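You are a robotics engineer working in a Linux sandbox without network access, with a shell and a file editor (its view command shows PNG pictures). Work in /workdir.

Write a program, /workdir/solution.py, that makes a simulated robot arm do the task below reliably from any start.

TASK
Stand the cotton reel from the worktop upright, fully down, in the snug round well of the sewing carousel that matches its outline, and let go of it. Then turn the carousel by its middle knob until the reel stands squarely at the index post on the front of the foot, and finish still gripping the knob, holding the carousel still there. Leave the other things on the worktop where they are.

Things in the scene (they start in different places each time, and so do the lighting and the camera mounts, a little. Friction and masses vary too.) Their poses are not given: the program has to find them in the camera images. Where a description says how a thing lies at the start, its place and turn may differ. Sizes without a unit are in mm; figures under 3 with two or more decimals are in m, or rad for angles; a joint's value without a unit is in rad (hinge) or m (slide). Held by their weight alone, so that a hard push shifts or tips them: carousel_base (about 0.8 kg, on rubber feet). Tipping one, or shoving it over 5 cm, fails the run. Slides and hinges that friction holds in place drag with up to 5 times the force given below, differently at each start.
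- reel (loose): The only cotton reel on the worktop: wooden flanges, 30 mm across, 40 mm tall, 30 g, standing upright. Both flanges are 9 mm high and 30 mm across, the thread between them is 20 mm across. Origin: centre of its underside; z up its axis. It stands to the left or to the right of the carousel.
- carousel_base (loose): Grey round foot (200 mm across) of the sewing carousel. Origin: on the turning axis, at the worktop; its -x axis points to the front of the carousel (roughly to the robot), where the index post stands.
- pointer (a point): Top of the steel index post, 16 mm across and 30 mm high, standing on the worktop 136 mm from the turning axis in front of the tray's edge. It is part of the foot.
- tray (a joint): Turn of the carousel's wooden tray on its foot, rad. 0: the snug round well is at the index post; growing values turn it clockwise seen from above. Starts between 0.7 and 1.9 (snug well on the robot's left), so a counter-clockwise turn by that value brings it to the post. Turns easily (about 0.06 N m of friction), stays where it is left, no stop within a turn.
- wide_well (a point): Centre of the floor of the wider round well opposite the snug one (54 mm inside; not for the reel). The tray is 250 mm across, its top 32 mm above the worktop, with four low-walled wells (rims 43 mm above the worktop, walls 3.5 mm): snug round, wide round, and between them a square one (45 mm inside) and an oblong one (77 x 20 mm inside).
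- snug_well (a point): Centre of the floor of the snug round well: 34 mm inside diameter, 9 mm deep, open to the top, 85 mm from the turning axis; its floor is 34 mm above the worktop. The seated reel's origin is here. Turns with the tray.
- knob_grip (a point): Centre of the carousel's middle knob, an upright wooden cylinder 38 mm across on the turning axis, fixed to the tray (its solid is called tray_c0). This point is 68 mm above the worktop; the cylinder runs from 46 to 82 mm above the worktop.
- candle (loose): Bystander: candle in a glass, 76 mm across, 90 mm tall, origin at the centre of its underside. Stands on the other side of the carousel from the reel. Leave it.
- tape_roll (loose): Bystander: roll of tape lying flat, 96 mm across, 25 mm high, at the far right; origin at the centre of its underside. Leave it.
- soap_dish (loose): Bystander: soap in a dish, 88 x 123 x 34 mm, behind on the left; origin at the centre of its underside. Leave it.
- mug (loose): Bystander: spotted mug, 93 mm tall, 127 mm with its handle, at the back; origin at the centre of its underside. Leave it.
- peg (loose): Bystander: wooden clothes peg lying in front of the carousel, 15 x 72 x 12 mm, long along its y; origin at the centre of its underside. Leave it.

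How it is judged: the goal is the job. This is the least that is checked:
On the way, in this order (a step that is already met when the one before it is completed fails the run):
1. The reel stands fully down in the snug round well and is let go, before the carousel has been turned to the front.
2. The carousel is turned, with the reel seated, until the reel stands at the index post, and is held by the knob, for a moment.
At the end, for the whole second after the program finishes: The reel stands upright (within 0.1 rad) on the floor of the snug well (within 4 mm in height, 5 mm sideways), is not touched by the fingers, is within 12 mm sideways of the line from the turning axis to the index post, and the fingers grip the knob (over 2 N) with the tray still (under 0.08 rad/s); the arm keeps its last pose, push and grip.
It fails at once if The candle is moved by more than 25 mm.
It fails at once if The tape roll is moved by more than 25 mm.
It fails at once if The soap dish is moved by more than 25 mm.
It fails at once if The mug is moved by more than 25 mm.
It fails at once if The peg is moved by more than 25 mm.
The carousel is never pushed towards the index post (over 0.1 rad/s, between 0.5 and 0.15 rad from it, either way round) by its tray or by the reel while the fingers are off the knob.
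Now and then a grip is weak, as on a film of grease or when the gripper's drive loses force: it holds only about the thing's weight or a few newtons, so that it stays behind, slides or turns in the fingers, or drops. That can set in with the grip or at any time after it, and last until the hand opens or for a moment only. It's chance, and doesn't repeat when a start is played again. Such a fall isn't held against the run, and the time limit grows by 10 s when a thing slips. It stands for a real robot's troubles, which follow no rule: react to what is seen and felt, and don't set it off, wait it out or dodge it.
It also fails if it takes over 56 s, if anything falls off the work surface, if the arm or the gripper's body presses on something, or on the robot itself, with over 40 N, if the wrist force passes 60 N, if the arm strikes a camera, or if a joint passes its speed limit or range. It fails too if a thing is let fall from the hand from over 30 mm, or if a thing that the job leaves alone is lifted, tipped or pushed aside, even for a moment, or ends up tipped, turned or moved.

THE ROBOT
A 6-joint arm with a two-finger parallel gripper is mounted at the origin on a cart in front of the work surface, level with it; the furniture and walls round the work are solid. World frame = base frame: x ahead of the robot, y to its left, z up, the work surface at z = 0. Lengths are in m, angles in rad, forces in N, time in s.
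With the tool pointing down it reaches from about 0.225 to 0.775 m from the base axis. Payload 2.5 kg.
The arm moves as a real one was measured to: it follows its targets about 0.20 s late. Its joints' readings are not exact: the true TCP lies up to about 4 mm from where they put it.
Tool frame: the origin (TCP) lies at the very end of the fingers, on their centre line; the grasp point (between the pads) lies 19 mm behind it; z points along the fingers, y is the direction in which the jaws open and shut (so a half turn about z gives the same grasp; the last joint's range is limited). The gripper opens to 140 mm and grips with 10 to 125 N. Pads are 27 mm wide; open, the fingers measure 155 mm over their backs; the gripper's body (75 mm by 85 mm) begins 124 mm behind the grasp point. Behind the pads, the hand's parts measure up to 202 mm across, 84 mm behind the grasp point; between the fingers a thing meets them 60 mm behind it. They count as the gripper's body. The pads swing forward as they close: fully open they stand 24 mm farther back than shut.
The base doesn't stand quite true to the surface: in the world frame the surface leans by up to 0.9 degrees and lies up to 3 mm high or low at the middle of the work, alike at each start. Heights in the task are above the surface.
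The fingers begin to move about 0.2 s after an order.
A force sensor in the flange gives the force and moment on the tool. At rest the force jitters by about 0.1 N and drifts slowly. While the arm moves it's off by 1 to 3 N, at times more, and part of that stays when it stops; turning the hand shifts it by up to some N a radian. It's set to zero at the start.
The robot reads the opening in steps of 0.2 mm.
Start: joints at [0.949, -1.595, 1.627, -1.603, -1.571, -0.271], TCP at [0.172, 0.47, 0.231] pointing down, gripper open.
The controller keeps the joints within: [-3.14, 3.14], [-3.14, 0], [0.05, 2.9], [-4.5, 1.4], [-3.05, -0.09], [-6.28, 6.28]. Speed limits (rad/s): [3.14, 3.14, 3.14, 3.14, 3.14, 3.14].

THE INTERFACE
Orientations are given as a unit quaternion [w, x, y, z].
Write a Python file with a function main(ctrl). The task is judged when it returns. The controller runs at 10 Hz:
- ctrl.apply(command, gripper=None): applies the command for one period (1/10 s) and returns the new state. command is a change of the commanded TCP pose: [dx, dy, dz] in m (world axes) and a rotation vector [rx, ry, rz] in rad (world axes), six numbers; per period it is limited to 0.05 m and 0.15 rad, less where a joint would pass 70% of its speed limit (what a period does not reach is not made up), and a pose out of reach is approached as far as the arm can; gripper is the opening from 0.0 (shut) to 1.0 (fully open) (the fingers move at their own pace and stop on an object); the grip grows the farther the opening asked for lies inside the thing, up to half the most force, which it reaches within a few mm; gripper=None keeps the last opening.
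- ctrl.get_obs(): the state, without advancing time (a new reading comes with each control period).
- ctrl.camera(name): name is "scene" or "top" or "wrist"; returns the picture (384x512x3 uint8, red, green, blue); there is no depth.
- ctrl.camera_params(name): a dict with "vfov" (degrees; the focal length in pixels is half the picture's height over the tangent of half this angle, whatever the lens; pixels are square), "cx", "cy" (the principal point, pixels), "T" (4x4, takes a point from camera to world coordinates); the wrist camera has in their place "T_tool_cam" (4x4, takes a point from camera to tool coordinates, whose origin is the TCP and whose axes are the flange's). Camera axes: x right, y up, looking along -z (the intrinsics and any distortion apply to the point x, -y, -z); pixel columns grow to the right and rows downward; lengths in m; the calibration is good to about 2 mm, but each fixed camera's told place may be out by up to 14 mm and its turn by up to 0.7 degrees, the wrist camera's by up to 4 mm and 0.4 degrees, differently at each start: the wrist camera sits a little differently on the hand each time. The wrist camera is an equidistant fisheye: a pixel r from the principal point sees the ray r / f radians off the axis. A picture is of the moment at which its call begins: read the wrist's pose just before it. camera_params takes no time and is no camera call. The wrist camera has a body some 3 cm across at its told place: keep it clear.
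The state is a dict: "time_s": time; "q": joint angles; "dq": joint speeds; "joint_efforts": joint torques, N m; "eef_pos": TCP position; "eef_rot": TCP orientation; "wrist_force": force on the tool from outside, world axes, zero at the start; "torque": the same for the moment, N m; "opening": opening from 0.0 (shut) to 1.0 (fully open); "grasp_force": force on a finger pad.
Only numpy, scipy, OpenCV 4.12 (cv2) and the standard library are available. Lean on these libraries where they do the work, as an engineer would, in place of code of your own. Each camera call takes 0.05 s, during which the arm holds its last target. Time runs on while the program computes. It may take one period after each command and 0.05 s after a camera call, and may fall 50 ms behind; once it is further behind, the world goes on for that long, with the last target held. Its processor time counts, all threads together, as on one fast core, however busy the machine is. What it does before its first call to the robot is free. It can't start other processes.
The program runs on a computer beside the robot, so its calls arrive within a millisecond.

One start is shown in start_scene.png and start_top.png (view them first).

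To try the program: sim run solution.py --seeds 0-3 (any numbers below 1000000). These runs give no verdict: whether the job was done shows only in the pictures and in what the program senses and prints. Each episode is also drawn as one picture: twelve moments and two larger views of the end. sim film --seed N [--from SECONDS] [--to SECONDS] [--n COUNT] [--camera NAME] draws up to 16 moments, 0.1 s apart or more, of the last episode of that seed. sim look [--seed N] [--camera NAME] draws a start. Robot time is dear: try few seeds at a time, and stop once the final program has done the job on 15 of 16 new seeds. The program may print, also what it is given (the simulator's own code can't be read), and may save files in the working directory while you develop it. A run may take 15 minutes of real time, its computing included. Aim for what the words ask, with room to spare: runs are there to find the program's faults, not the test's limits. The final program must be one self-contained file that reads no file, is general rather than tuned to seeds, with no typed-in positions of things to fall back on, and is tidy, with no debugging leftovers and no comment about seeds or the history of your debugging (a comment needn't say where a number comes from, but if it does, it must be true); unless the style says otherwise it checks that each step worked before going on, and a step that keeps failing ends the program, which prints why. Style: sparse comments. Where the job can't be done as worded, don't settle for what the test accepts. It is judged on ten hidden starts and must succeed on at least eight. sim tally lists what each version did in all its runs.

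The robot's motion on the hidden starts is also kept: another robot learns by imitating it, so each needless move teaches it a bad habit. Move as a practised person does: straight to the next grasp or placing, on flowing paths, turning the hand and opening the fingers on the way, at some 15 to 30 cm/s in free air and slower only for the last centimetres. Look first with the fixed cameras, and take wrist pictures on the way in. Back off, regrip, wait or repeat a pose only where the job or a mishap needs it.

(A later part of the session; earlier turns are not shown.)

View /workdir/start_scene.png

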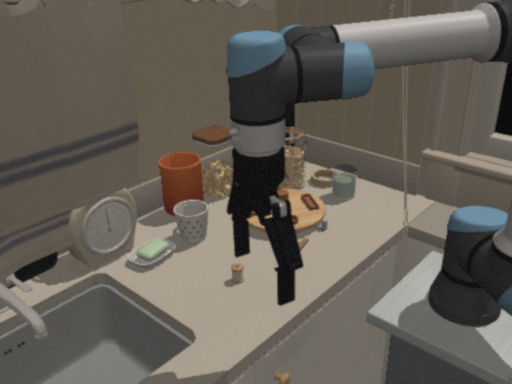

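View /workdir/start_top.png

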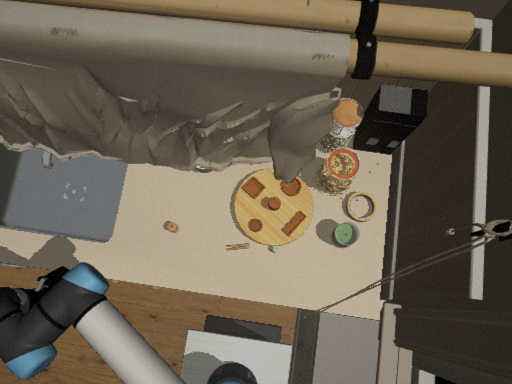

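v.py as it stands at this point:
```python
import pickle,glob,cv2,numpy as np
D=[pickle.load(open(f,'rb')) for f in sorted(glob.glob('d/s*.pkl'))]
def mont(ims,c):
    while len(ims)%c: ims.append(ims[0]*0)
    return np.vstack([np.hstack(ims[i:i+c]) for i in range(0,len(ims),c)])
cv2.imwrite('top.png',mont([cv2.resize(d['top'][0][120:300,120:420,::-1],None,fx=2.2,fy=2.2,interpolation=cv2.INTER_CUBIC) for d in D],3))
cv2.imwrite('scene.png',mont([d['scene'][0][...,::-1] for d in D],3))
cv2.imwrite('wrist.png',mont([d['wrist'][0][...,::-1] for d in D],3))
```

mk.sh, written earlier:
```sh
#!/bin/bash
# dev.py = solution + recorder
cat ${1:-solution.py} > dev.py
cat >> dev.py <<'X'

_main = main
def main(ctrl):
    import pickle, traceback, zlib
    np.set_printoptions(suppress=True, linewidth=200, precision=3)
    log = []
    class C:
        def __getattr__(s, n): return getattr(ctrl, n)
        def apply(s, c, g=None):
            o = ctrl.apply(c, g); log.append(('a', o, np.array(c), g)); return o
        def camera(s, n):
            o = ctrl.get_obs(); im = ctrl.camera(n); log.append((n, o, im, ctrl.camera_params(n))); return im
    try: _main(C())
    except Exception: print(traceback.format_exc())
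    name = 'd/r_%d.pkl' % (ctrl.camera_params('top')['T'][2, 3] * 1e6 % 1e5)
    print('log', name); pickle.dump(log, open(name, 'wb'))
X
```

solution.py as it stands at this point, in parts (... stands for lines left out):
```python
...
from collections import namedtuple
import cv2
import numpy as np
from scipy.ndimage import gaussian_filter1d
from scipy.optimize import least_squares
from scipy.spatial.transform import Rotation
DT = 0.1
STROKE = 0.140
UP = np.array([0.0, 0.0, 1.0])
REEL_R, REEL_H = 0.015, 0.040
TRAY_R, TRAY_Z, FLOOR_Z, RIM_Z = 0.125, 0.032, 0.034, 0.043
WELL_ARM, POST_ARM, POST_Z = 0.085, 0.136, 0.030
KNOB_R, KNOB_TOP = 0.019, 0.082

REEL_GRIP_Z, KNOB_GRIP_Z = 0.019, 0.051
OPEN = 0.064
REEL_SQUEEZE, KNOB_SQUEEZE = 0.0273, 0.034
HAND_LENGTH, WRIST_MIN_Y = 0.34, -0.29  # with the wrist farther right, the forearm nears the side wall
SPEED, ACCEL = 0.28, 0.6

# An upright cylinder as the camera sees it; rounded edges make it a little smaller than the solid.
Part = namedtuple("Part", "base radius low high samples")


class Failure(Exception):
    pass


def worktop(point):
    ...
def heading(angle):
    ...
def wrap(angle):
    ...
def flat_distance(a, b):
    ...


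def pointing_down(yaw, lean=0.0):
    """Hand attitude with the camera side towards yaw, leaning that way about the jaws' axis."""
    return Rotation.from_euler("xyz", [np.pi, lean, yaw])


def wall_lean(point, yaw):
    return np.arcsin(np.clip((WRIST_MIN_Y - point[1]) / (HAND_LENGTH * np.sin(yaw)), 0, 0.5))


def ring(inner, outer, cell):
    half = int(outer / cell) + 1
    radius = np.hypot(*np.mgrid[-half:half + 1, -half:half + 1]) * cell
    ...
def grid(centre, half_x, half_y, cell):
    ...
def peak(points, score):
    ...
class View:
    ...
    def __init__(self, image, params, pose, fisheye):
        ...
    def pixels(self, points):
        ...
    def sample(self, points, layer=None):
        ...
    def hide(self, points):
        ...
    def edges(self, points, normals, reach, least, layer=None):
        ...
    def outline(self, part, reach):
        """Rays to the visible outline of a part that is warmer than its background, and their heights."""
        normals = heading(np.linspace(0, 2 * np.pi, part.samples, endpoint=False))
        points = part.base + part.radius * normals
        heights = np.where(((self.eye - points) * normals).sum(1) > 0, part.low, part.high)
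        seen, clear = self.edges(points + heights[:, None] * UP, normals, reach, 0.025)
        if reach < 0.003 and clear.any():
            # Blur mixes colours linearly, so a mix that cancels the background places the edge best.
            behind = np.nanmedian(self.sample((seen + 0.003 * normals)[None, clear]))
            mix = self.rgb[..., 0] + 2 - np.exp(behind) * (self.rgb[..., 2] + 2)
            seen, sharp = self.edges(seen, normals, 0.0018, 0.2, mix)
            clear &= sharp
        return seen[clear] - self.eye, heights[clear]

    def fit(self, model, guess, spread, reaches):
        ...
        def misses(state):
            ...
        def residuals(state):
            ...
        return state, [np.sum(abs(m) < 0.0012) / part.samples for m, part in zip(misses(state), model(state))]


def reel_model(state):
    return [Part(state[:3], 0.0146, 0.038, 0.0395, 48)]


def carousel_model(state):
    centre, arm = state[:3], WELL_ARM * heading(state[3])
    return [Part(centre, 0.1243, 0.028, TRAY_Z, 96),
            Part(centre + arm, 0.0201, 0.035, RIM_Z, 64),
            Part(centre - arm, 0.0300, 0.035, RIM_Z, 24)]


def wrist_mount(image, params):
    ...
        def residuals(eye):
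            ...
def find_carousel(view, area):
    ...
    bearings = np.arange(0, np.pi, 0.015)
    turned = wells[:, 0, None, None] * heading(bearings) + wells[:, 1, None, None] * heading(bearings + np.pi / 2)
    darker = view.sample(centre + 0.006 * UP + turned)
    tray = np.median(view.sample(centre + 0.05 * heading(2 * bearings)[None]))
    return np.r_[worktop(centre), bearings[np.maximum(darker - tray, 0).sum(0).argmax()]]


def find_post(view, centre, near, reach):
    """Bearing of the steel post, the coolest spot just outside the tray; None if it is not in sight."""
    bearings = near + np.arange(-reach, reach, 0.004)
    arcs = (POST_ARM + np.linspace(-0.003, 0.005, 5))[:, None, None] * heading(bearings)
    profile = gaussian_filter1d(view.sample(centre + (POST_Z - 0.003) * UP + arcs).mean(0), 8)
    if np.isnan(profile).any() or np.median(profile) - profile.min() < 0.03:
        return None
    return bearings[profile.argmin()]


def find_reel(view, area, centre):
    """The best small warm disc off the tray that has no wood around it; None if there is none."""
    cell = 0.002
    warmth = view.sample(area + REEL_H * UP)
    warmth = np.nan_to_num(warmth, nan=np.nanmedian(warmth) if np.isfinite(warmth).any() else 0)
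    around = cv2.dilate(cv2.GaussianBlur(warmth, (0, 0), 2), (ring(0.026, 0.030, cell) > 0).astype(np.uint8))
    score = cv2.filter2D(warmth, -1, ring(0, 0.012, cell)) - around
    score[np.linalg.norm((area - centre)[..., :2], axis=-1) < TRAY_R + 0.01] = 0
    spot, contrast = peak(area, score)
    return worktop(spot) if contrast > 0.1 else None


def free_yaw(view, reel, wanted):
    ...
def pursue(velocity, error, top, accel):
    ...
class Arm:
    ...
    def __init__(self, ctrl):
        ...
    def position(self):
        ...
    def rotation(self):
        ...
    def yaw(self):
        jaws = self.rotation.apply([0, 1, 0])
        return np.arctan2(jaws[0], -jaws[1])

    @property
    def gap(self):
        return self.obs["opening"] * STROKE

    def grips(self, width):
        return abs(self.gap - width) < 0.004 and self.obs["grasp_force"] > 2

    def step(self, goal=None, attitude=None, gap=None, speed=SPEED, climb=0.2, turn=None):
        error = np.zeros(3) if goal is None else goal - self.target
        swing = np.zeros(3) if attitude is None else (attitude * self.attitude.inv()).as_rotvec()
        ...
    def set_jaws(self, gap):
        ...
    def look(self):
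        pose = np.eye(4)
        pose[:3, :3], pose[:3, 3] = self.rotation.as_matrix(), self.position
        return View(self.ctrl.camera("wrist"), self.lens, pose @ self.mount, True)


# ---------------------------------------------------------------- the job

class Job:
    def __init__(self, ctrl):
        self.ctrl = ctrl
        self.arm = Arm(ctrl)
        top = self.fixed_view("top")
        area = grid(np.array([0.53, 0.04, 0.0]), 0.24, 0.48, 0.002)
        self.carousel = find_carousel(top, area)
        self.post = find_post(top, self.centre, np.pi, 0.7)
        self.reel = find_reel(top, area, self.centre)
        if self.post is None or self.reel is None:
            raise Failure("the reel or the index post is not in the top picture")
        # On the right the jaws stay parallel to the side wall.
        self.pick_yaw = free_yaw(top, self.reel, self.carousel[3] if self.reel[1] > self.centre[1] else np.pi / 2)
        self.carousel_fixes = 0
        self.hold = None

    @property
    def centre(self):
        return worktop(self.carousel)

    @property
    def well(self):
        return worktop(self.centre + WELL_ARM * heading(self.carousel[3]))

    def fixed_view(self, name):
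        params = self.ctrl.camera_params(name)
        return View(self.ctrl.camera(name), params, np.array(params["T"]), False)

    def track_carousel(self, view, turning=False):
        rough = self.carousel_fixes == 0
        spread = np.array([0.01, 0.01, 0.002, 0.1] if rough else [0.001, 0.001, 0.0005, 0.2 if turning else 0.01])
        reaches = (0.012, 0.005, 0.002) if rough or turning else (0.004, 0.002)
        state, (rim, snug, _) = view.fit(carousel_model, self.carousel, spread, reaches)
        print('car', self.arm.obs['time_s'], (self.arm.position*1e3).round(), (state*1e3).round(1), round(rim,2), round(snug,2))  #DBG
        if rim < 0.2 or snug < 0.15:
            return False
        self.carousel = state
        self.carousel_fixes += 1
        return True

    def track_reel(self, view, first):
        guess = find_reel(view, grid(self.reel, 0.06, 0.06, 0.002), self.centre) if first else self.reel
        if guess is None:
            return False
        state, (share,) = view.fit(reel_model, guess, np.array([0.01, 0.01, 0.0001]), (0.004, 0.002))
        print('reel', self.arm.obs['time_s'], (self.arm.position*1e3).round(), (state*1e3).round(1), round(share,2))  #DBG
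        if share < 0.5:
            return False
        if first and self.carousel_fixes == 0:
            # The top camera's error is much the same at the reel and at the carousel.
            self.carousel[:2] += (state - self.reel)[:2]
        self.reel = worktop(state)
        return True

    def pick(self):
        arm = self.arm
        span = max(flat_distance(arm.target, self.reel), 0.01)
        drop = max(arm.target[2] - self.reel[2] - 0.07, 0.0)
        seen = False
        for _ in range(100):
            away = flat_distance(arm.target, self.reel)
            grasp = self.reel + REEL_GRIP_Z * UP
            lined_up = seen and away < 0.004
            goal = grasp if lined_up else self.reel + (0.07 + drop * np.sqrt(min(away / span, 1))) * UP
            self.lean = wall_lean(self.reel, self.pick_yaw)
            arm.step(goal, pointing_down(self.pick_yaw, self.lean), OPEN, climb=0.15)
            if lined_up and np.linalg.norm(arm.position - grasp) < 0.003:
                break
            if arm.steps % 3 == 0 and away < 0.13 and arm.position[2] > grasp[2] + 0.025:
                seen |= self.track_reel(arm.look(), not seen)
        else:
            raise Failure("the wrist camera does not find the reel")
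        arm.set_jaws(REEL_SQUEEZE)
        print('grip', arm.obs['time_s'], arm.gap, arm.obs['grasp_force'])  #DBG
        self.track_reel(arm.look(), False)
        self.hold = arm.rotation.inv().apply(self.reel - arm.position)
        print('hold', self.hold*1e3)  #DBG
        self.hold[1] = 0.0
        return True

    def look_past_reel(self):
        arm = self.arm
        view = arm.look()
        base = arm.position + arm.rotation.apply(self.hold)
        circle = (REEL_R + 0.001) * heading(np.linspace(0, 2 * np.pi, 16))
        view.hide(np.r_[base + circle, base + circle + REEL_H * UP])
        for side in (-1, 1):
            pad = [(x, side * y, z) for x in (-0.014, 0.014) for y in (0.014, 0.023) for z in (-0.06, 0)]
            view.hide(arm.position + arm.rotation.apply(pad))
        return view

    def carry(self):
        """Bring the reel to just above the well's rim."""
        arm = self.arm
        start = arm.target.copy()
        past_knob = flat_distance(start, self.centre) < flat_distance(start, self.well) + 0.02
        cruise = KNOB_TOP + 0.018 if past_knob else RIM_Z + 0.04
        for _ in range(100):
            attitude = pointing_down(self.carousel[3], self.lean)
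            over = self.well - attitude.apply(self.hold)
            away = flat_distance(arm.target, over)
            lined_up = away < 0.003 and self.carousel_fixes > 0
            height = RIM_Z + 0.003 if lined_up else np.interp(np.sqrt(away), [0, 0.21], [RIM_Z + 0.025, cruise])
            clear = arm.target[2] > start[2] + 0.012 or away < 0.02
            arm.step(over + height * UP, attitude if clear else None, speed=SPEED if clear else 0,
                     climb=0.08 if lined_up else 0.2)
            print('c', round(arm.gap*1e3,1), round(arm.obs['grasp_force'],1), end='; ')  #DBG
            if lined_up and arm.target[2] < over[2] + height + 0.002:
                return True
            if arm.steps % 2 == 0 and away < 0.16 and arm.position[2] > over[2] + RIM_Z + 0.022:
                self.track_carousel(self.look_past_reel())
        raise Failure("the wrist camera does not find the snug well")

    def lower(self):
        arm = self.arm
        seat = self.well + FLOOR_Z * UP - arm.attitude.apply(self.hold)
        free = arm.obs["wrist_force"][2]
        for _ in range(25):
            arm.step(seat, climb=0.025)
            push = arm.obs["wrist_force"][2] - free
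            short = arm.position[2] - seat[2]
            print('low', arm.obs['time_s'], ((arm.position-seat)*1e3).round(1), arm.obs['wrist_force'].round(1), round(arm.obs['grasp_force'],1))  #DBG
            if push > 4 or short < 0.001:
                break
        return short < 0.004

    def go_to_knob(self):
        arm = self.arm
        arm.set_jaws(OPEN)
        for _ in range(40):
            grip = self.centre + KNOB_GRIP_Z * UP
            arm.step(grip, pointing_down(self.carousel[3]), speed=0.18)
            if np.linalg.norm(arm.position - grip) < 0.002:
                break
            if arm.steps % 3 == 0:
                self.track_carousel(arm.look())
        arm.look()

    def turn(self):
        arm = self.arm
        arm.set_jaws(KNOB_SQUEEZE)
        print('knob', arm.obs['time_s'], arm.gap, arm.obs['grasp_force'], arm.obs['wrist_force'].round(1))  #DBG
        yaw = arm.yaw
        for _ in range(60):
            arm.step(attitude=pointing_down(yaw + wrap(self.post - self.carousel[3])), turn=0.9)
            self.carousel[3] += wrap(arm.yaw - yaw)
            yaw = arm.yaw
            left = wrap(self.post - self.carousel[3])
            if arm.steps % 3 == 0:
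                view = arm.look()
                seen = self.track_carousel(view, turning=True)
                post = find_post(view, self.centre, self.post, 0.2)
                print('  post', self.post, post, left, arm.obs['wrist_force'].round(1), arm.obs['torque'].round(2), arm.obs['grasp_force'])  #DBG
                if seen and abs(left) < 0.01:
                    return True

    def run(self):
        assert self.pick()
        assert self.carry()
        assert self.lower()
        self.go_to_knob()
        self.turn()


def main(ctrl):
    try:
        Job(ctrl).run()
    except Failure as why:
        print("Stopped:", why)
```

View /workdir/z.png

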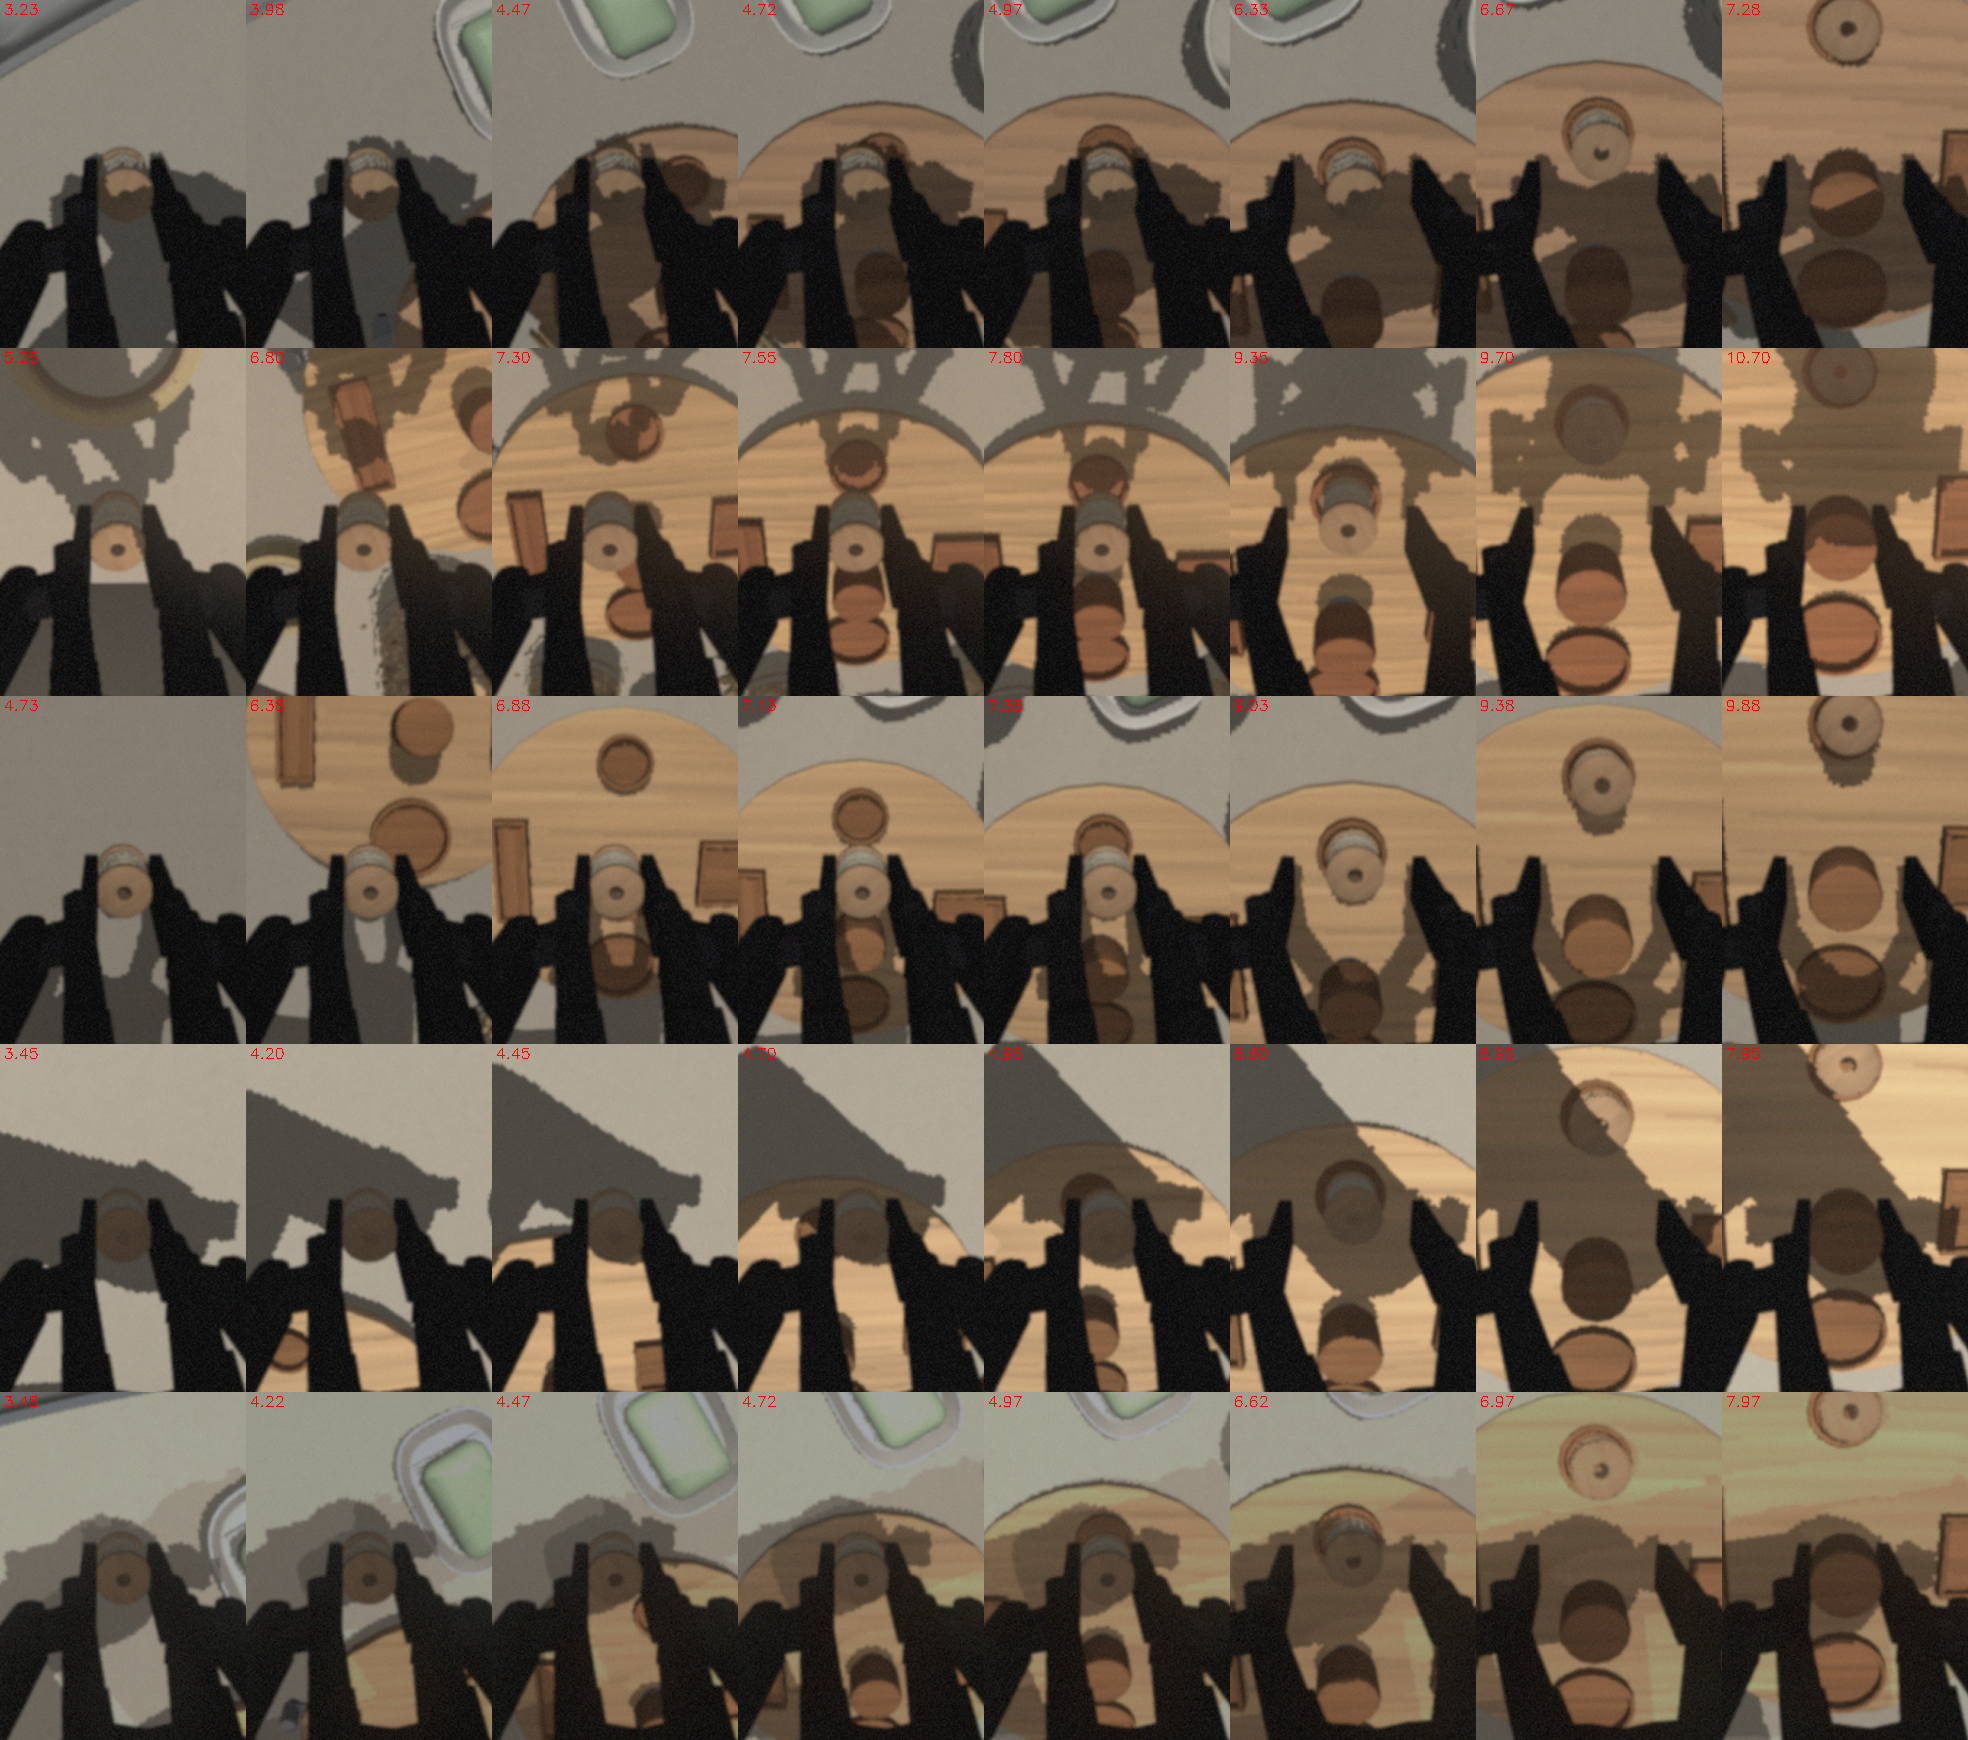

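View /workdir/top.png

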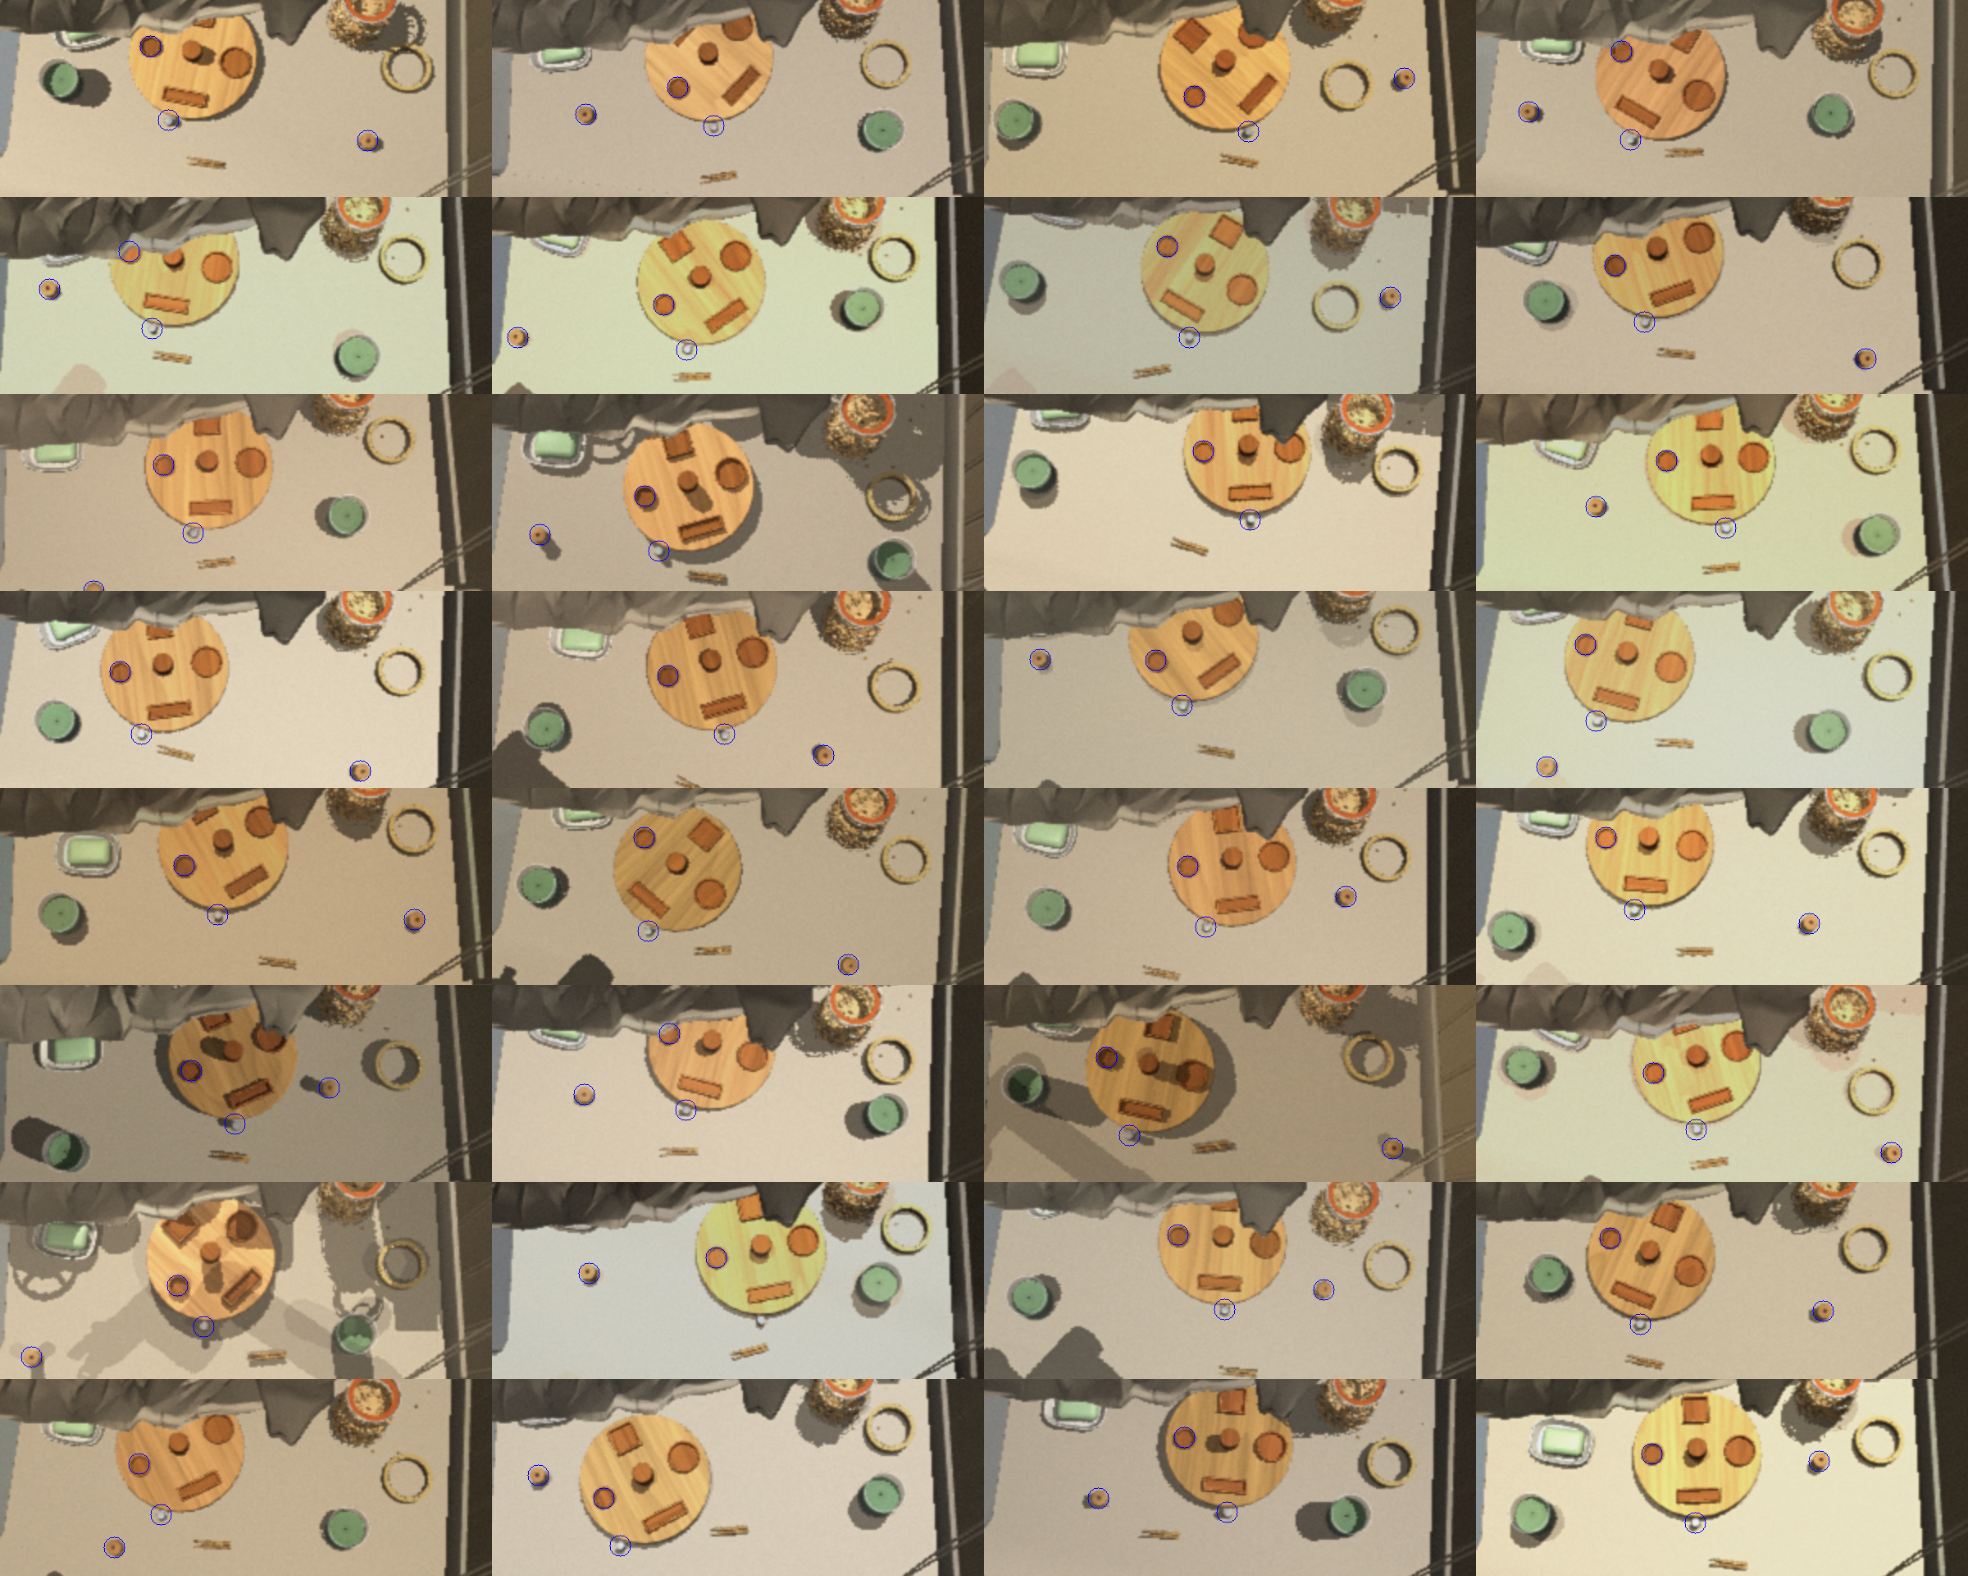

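```bash
cd /workdir; cat > t7.py <<'E'
from v import *
from solution import *
np.set_printoptions(suppress=True,precision=3,linewidth=200)
out=[]
for i,d in enumerate(D):
    top=View(*d['top'],d['top'][1]['T'],False); area = grid(np.array([0.53, 0.04, 0.0]), 0.24, 0.48, 0.002)
    c=find_carousel(top,area); b=np.pi+np.arange(-.6,.6,.004)
    L=np.log(top.rgb+2); res=[]
    for lay in (L[...,0]-L[...,2],L[...,1]-L[...,2],(L[...,0]+L[...,1])/2-L[...,2]):
        arcs=(POST_ARM+np.linspace(-.002,.006,5))[:,None,None]*heading(b)
        p=gaussian_filter1d(top.sample(c[:3]+.027*UP+arcs,lay).mean(0),8); k=p.argmin(); far=abs(b-b[k])>.15
        res+=[b[k],np.median(p)-p[k],np.median(p)-p[far].min()]
    print(i,np.array(res), top.sample((c[:3]+.2*heading(3.6))[None,None],top.rgb)[0,0].round(), np.percentile(d['wrist'][0][355:380,230:330,0],50))
    if i in(25,20,22,24):
        out.append(cv2.resize(top.sample(grid(c[:3]+[-.13,0,.03],.04,.06,.0004),top.rgb)[::-1,::-1,::-1].astype('u1'),None,fx=1.5,fy=1.5))
cv2.imwrite('z.png',mont(out,4))
E
python3 t7.py
```

View /workdir/z.png

```text
0 [2.854 0.143 0.004 2.854 0.101 0.006 2.854 0.122 0.005] [208. 190. 161.] 16.0
1 [3.198 0.129 0.003 3.198 0.116 0.002 3.198 0.122 0.002] [198. 181. 159.] 19.0
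2 [3.45  0.163 0.004 3.45  0.1   0.003 3.45  0.132 0.003] [202. 182. 146.] 18.0
3 [2.802 0.158 0.006 2.802 0.106 0.003 2.802 0.132 0.004] [193. 179. 153.] 16.0
4 [2.85  0.093 0.003 2.85  0.13  0.002 2.85  0.112 0.003] [211. 215. 184.] 17.0
5 [2.99  0.108 0.004 2.994 0.127 0.003 2.99  0.118 0.003] [212. 217. 185.] 16.0
6 [3.054 0.068 0.005 3.058 0.087 0.004 3.054 0.077 0.005] [189. 188. 166.] 15.0
7 [2.958 0.126 0.003 2.954 0.073 0.002 2.958 0.1   0.003] [200. 184. 159.] 14.0
8 [2.91  0.176 0.002 2.91  0.129 0.003 2.91  0.153 0.002] [207. 187. 157.] 17.0
9 [2.818 0.173 0.023 2.818 0.108 0.009 2.818 0.14  0.015] [164. 150. 128.] 21.0
10 [3.318 0.14  0.008 3.318 0.089 0.005 3.318 0.114 0.005] [222. 208. 179.] 24.0
11 [3.338 0.201 0.004 3.334 0.193 0.002 3.338 0.197 0.002] [213. 213. 174.] 16.0
12 [2.922 0.152 0.002 2.922 0.094 0.001 2.922 0.123 0.002] [224. 210. 185.] 17.0
13 [3.402 0.169 0.004 3.402 0.129 0.004 3.402 0.149 0.004] [205. 185. 156.] 21.0
14 [2.982 0.15  0.003 2.982 0.073 0.003 2.982 0.111 0.003] [196. 183. 159.] 19.0
15 [2.83  0.052 0.013 2.83  0.064 0.012 2.83  0.058 0.013] [214. 216. 192.] 23.0
16 [3.046 0.156 0.003 3.046 0.113 0.003 3.046 0.135 0.003] [193. 170. 133.] 17.0
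17 [2.858 0.187 0.004 2.858 0.116 0.004 2.858 0.151 0.004] [189. 172. 143.] 16.0
18 [2.85  0.114 0.002 2.854 0.061 0.001 2.85  0.088 0.002] [201. 184. 157.] 17.0
19 [3.046 0.107 0.01  3.05  0.067 0.005 3.046 0.086 0.007] [224. 218. 187.] 30.0
20 [3.166 0.185 0.004 3.166 0.135 0.003 3.166 0.16  0.003] [155. 142. 119.] 22.0
21 [2.854 0.118 0.004 2.854 0.09  0.003 2.854 0.104 0.004] [220. 205. 181.] 17.0
22 [2.866 0.185 0.003 2.866 0.149 0.005 2.866 0.167 0.003] [165. 146. 118.] 25.0
23 [3.254 0.134 0.005 3.254 0.136 0.002 3.254 0.135 0.003] [212. 212. 181.] 14.0
24 [3.062 0.164 0.017 3.066 0.131 0.009 3.062 0.148 0.012] [183. 159. 127.] 17.0
25 [3.142 0.009 0.004 3.146 0.033 0.004 3.142 0.021 0.004] [203. 203. 192.] 15.0
26 [3.282 0.158 0.003 3.282 0.104 0.002 3.282 0.131 0.003] [199. 186. 165.] 17.0
27 [3.03  0.168 0.004 3.03  0.094 0.004 3.03  0.131 0.004] [203. 189. 161.] 17.0
28 [2.998 0.209 0.003 2.998 0.14  0.003 2.998 0.174 0.002] [147. 112.  70.] 15.0
29 [2.822 0.131 0.003 2.822 0.093 0.003 2.822 0.112 0.003] [215. 203. 183.] 16.0
30 [3.214 0.135 0.005 3.214 0.094 0.005 3.214 0.114 0.004] [192. 179. 158.] 17.0
31 [3.13  0.137 0.008 3.134 0.102 0.004 3.13  0.12  0.006] [233. 226. 193.] 15.0
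```

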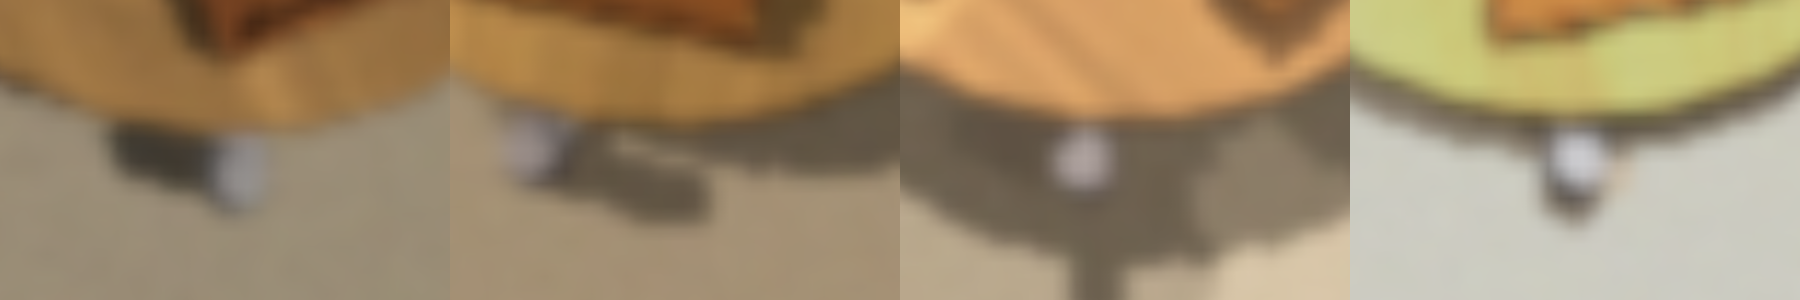

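```bash
cd /workdir; python3 - <<'E'
s=open('solution.py').read()
def rep(a,b):
    global s
    assert s.count(a)==1,(a,s.count(a)); s=s.replace(a,b)
rep('''Part = namedtuple("Part", "base radius low high samples")''','''Part = namedtuple("Part", "base radius low high samples near_side_only", defaults=[False])''')
rep('''        normals = heading(np.linspace(0, 2 * np.pi, part.samples, endpoint=False))
''','''        towards = np.arctan2(*(self.eye - part.base)[1::-1])
        half = 0.8 if part.near_side_only else np.pi
        normals = heading(towards + np.linspace(-half, half, part.samples, endpoint=False))
''')
rep('''def carousel_model''','''def flange_model(state):
    """Only where the top flange shows against the thread, which looks the same on any background."""
    return [Part(state[:3], 0.0146, 0.038, 0.0395, 24, True)]


def carousel_model''')
rep("0.035, RIM_Z, 24)]","0.035, RIM_Z, 48)]")
a=s.index('def find_post'); b=s.index('def find_reel')
s=s[:a]+'''def find_post(view, centre):
    """Bearing of the steel post, the bluest spot along the tray's front; None if it does not show."""
    bearings = np.pi + np.arange(-0.6, 0.6, 0.004)
    arcs = (POST_ARM + np.linspace(-0.002, 0.006, 5))[:, None, None] * heading(bearings)
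    _, green, blue = view.sample(centre + (POST_Z - 0.003) * UP + arcs, view.rgb).T
    profile = gaussian_filter1d(np.log((blue + 2) / (green + 2)).mean(1), 8)
    return bearings[profile.argmax()] if profile.max() - np.median(profile) > 0.02 else None


'''+s[b:]
rep('''def wall_lean(point, yaw):
    return np.arcsin(np.clip((WRIST_MIN_Y - point[1]) / (HAND_LENGTH * np.sin(yaw)), 0, 0.5))''','''def pick_lean(point, yaw):
    """Enough lean for the camera to see past the held reel, and more near the side wall."""
    return np.arcsin(np.clip((WRIST_MIN_Y - point[1]) / (HAND_LENGTH * np.sin(yaw)), 0.15, 0.5))''')
rep("0.0273, 0.034","0.026, 0.034")
rep('''        return abs(self.gap - width) < 0.004 and self.obs["grasp_force"] > 2''','''        return abs(self.gap - width) < 0.005 and self.obs["grasp_force"] > least''')
rep("def grips(self, width)","def grips(self, width, least)")
a=s.index('class Job'); b=s.index('def main')
s=s[:a]+'''class Job:
    def __init__(self, ctrl):
        self.arm = Arm(ctrl)
        params = ctrl.camera_params("top")
        self.top = View(ctrl.camera("top"), params, np.array(params["T"]), False)
        area = grid(np.array([0.53, 0.04, 0.0]), 0.24, 0.48, 0.002)
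        self.carousel = find_carousel(self.top, area)
        self.post = find_post(self.top, self.centre)
        self.reel = find_reel(self.top, area, self.centre)
        if self.reel is None:
            raise Failure("the reel is not in the top picture")
        self.carousel_seen = False
        self.hold, self.lean = None, 0.0

    @property
    def centre(self):
        return worktop(self.carousel)

    @property
    def seat(self):
        return worktop(self.centre + WELL_ARM * heading(self.carousel[3])) + FLOOR_Z * UP

    def track_carousel(self, view, turning=False):
        rough = not self.carousel_seen
        spread = np.array([0.01, 0.01, 0.001, 0.1] if rough else [0.001, 0.001, 0.0005, 0.2 if turning else 0.01])
        reaches = (0.012, 0.005, 0.002) if rough or turning else (0.004, 0.002)
        state, (rim, snug, wide) = view.fit(carousel_model, self.carousel, spread, reaches)
        print('car', round(self.arm.obs['time_s'],2), (self.arm.position*1e3).round(), (state*1e3).round(1), round(rim,2), round(snug,2), round(wide,2))  #DBG
        if rim < 0.3 or snug + wide < 0.2:
            return False
        self.carousel, self.carousel_seen = state, True
        return True

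    def track_reel(self, view, first):
        guess = find_reel(view, grid(self.reel, 0.06, 0.06, 0.002), self.centre) if first else self.reel
        if guess is None:
            return False
        state, (share,) = view.fit(reel_model, guess, np.array([0.01, 0.01, 0.0001]), (0.004, 0.002))
        print('reel', round(self.arm.obs['time_s'],2), (self.arm.position*1e3).round(), (state*1e3).round(1), round(share,2))  #DBG
        if share < 0.5:
            return False
        if first and not self.carousel_seen:
            # The top camera's error is much the same at the reel and at the carousel.
            self.carousel[:2] += (state - self.reel)[:2]
        self.reel = worktop(state)
        return True

    def pick(self):
        arm = self.arm
        # On the right the jaws stay parallel to the side wall.
        yaw = free_yaw(self.top, self.reel, self.carousel[3] if self.reel[1] > self.centre[1] else np.pi / 2)
        span = max(flat_distance(arm.target, self.reel), 0.01)
        drop = max(arm.target[2] - self.reel[2] - 0.07, 0.0)
        seen = False
        for _ in range(100):
            away = flat_distance(arm.target, self.reel)
            grasp = self.reel + REEL_GRIP_Z * UP
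            lined_up = seen and away < 0.004
            goal = grasp if lined_up else self.reel + (0.07 + drop * np.sqrt(min(away / span, 1))) * UP
            self.lean = pick_lean(self.reel, yaw)
            arm.step(goal, pointing_down(yaw, self.lean), OPEN, climb=0.15)
            if lined_up and np.linalg.norm(arm.position - grasp) < 0.003:
                break
            if arm.steps % 3 == 0 and away < 0.13 and arm.position[2] > grasp[2] + 0.025:
                seen |= self.track_reel(arm.look(), not seen)
        else:
            raise Failure("the wrist camera does not find the reel")
        arm.set_jaws(REEL_SQUEEZE)
        print('grip', arm.obs['time_s'], arm.gap, arm.obs['grasp_force'])  #DBG
        self.track_reel(arm.look(), False)
        self.hold = arm.rotation.inv().apply(self.reel - arm.position) * [1, 0, 1]
        return True

    def look_past_reel(self):
        """A wrist picture without the held reel and the pads; notes if the reel has slid down."""
        arm = self.arm
        view = arm.look()
        base = arm.position + arm.rotation.apply(self.hold)
        state, (share,) = view.fit(flange_model, base, np.array([1e-5, 1e-5, 0.02]), (0.006, 0.002))
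        print('  slide', round((state-base)[2]*1e3,1), round(share,2))  #DBG
        if share > 0.6 and state[2] < base[2] - 0.0025:
            base = state
            self.hold = arm.rotation.inv().apply(base - arm.position)
        circle = (REEL_R + 0.001) * heading(np.linspace(0, 2 * np.pi, 16))
        view.hide(np.r_[base + circle, base + circle + REEL_H * UP])
        for side in (-1, 1):
            pad = [(x, side * y, z) for x in (-0.014, 0.014) for y in (0.014, 0.023) for z in (-0.06, 0)]
            view.hide(arm.position + arm.rotation.apply(pad))
        return view

    def carry(self):
        """Bring the reel to just above the well's rim."""
        arm = self.arm
        start = arm.target.copy()
        past_knob = flat_distance(start, self.centre) < flat_distance(start, self.seat) + 0.02
        cruise = (KNOB_TOP + 0.018 if past_knob else RIM_Z + 0.04) - FLOOR_Z
        seen = False
        for _ in range(100):
            attitude = pointing_down(self.carousel[3], self.lean)
            seated = self.seat - attitude.apply(self.hold)
            away = flat_distance(arm.target, seated)
            lined_up = seen and away < 0.003
            height = 0.012 if lined_up else np.interp(np.sqrt(away), [0, 0.21], [0.036, cruise])
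            clear = arm.target[2] > start[2] + 0.012 or away < 0.02
            arm.step(seated + height * UP, attitude if clear else None, speed=SPEED if clear else 0,
                     climb=0.08 if lined_up else 0.2)
            if arm.obs['grasp_force']<8: print('WEAK', round(arm.obs['time_s'],2), round(arm.gap*1e3,1), round(arm.obs['grasp_force'],2))  #DBG
            if lined_up and arm.target[2] < seated[2] + height + 0.002:
                return True
            if arm.steps % 2 == 0 and away < 0.16 and arm.position[2] > seated[2] + 0.022:
                seen |= self.track_carousel(self.look_past_reel()) and away < 0.03
        raise Failure("the wrist camera does not find the snug well")

    def lower(self):
        arm = self.arm
        seated = self.seat - arm.attitude.apply(self.hold)
        free = arm.obs["wrist_force"][2]
        for _ in range(25):
            arm.step(seated, climb=0.025)
            push = arm.obs["wrist_force"][2] - free
            short = arm.position[2] - seated[2]
            if push > 4 or short < 0.001:
                break
        print('low', arm.obs['time_s'], round(short*1e3,1), round(push,1), round(arm.obs['grasp_force'],1))  #DBG
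        return short < 0.004

    def go_to_knob(self):
        arm = self.arm
        arm.set_jaws(OPEN)
        for _ in range(40):
            grip = self.centre + KNOB_GRIP_Z * UP
            arm.step(grip, pointing_down(self.carousel[3]), speed=0.18)
            if np.linalg.norm(arm.position - grip) < 0.002:
                break
            if arm.steps % 2 == 0:
                view = arm.look()
                self.track_carousel(view)
                state, (share,) = view.fit(flange_model, self.seat, np.array([0.01, 0.01, 1e-5]), (0.004, 0.002))
                print('  seated', ((state-self.seat)*1e3).round(1), round(share,2))  #DBG

    def turn(self):
        arm = self.arm
        arm.set_jaws(KNOB_SQUEEZE)
        print('knob', arm.obs['time_s'], arm.gap, arm.obs['grasp_force'], arm.obs['wrist_force'].round(1))  #DBG
        yaw = arm.yaw
        for _ in range(60):
            arm.step(attitude=pointing_down(yaw + wrap(self.post - self.carousel[3])), turn=0.9)
            self.carousel[3] += wrap(arm.yaw - yaw)
            yaw = arm.yaw
            if arm.steps % 3 == 0:
                view = arm.look()
                seen = self.track_carousel(view, turning=True)
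                post = find_post(view, self.centre)
                print('  post', round(self.post,3), post, round(yaw,3), round(arm.obs['grasp_force'],1))  #DBG
                if seen and abs(wrap(self.post - self.carousel[3])) < 0.015:
                    return True

    def run(self):
        assert self.pick()
        assert self.carry()
        assert self.lower()
        self.go_to_knob()
        self.turn()


'''+s[b:]
open('solution.py','w').write(s)
E
./mk.sh; sim run dev.py --seeds 5-12 > o1.txt; grep -E '^seed|peaks|WEAK|grip|low|knob|log|Error|Stopped|slide|seated' o1.txt | awk '/slide|seated|WEAK/{printf "%s |",$0;next}{print}' | sed 's/   */ /g'
```

```text
seed 5: ran (11.51 s, 0.06 s of it while the program computed)
 peaks (forces smoothed over 0.04 s; joint_speed as a share of its limit): {'wrist_N': 10.91, 'joint_speed': 0.31}
 grip 3.0583 0.026666000000000002 18.24605533558497
 slide 0.2 1.0 | slide 0.3 0.96 | slide 0.1 0.92 | slide -0.0 1.0 | slide 0.1 0.96 | slide -0.1 0.96 | low 6.4083 0.7 -0.6 18.2
 seated [-0.2 0.3 -0. ] 1.0 | seated [-0.6 0.3 -0. ] 1.0 | seated [ 0.5 -0.4 0. ] 0.21 | seated [0. 0. 0.] 0.0 | knob 8.3083 0.03582 47.17484526336193 [-7.2 -3.8 7.2]
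 log d/r_90148.pkl
seed 6: ran (15.22 s, 0.07 s of it while the program computed)
 peaks (forces smoothed over 0.04 s; joint_speed as a share of its limit): {'wrist_N': 11.34, 'joint_speed': 0.27}
 grip 5.175 0.026666000000000002 18.91360767702281
 slide -0.4 1.0 | slide -0.4 1.0 | slide -0.5 1.0 | slide -0.4 1.0 | slide -0.4 1.0 | low 8.875 0.3 -0.0 18.8
 seated [-0. -0. -0.] 1.0 | seated [-0.2 0.2 -0. ] 1.0 | seated [-0.3 0.2 -0. ] 1.0 | seated [0. 0. 0.] 0.0 | knob 10.775 0.03582 47.23684675991535 [-5.3 1.4 7.3]
 log d/r_96834.pkl
seed 7: ran (14.26 s, 0.06 s of it while the program computed)
 peaks (forces smoothed over 0.04 s; joint_speed as a share of its limit): {'wrist_N': 11.48, 'joint_speed': 0.32}
 grip 4.8583 0.026467 13.494680083240382
 slide -1.5 0.96 | slide -1.4 0.92 | slide -1.4 0.96 | slide -1.2 0.96 | slide -1.4 0.96 | slide -1.4 0.96 | low 8.8083 0.4 -0.6 13.4
 seated [-0.7 -0.1 -0. ] 1.0 | seated [-1.1 -0.2 -0. ] 1.0 | seated [-0.3 -1. 0. ] 0.5 | seated [-4.4 2.3 0. ] 0.38 | knob 10.7083 0.03582 47.30097994208336 [-7.5 0.8 6.8]
 log d/r_63541.pkl
seed 8: ran (12.47 s, 0.07 s of it while the program computed)
 peaks (forces smoothed over 0.04 s; joint_speed as a share of its limit): {'wrist_N': 11.65, 'joint_speed': 0.27}
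 grip 3.5167 0.026666000000000002 16.434095461154357
 slide -0.1 1.0 | slide -0.0 1.0 | slide -0.1 1.0 | slide 0.1 1.0 | slide -0.1 1.0 | low 6.2167 0.7 0.3 16.4
 seated [ 0.6 -0.1 -0. ] 1.0 | seated [ 0.4 -0.1 -0. ] 1.0 | seated [ 0.5 0.1 -0. ] 1.0 | seated [0. 0. 0.] 0.0 | knob 8.1167 0.03582 47.368250638246536 [-3.4 -0.4 6.6]
 log d/r_89843.pkl
seed 9: ran (14.9 s, 0.05 s of it while the program computed)
 peaks (forces smoothed over 0.04 s; joint_speed as a share of its limit): {'wrist_N': 14.49, 'joint_speed': 0.34}
 grip 4.9 0.026666000000000002 18.908178595884237
 slide -0.7 1.0 | slide -1.3 1.0 | slide -1.8 1.0 | slide -1.5 1.0 | slide -1.4 1.0 | slide -1.5 1.0 | low 8.75 0.5 0.0 18.8
 seated [-0.1 0.8 -0. ] 1.0 | seated [-0. 0.6 -0. ] 1.0 | seated [-0.3 0.1 -0. ] 0.58 | seated [0. 0. 0.] 0.0 | knob 10.65 0.03582 47.41247668862343 [-7.3 1.8 7.3]
 log d/r_92496.pkl
seed 10: ran (11.52 s, 0.07 s of it while the program computed)
 peaks (forces smoothed over 0.04 s; joint_speed as a share of its limit): {'wrist_N': 12.16, 'joint_speed': 0.27}
 grip 3.075 0.026865 21.423110173491295
 slide -0.7 1.0 | slide 0.1 1.0 | slide 0.6 1.0 | slide 0.5 0.96 | slide 0.6 1.0 | low 5.975 0.8 -0.1 21.3
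 seated [ 0.2 -0.5 -0. ] 1.0 | seated [-0.2 -0.2 -0. ] 1.0 | seated [-0.1 -1. -0. ] 0.62 | seated [-3.4 3.6 0. ] 1.0 | knob 7.875 0.03582 47.291038781404495 [-6. -0.7 7.7]
 log d/r_96767.pkl
seed 11: ran (11.22 s, 0.07 s of it while the program computed)
 peaks (forces smoothed over 0.04 s; joint_speed as a share of its limit): {'wrist_N': 10.57, 'joint_speed': 0.36}
 grip 3.175 0.026666000000000002 18.548477450822247
 slide -0.7 1.0 | slide -0.5 1.0 | slide -0.3 1.0 | slide -0.7 1.0 | slide -0.4 1.0 | slide -0.5 1.0 | low 6.125 0.7 -0.3 18.4
 seated [0.6 0.3 0. ] 1.0 | seated [ 0.2 -0.2 -0. ] 1.0 | seated [-0.1 -0.2 -0. ] 1.0 | seated [0. 0. 0.] 0.0 | knob 8.025 0.03582 47.27972097694874 [-4.2 -0.7 7.5]
 log d/r_65883.pkl
seed 12: ran (14.16 s, 0.06 s of it while the program computed)
 peaks (forces smoothed over 0.04 s; joint_speed as a share of its limit): {'wrist_N': 15.6, 'joint_speed': 0.32}
 grip 4.7083 0.026666000000000002 15.548615413223388
 slide 0.2 1.0 | slide 0.1 1.0 | slide 0.0 1.0 | slide 0.0 1.0 | slide 0.1 1.0 | low 8.6083 0.4 -0.5 15.4
 seated [ 0.2 -0.3 0. ] 1.0 | seated [-0.1 -0.1 -0. ] 1.0 | seated [-0.1 -0.1 -0. ] 1.0 | seated [0. 0. 0.] 0.0 | knob 10.5083 0.03582 47.31928534805775 [-7. -1.6 8.1]
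 log d/r_94917.pkl
seed 5 drawn, picture: /workdir/pics/film_52_5.png
seed 6 drawn, picture: /workdir/pics/film_52_6.png
seed 7 drawn, picture: /workdir/pics/film_52_7.png
seed 8 drawn, picture: /workdir/pics/film_52_8.png
seed 9 drawn, picture: /workdir/pics/film_52_9.png
seed 10 drawn, picture: /workdir/pics/film_52_10.png
seed 11 drawn, picture: /workdir/pics/film_52_11.png
seed 12 drawn, picture: /workdir/pics/film_52_12.png
```

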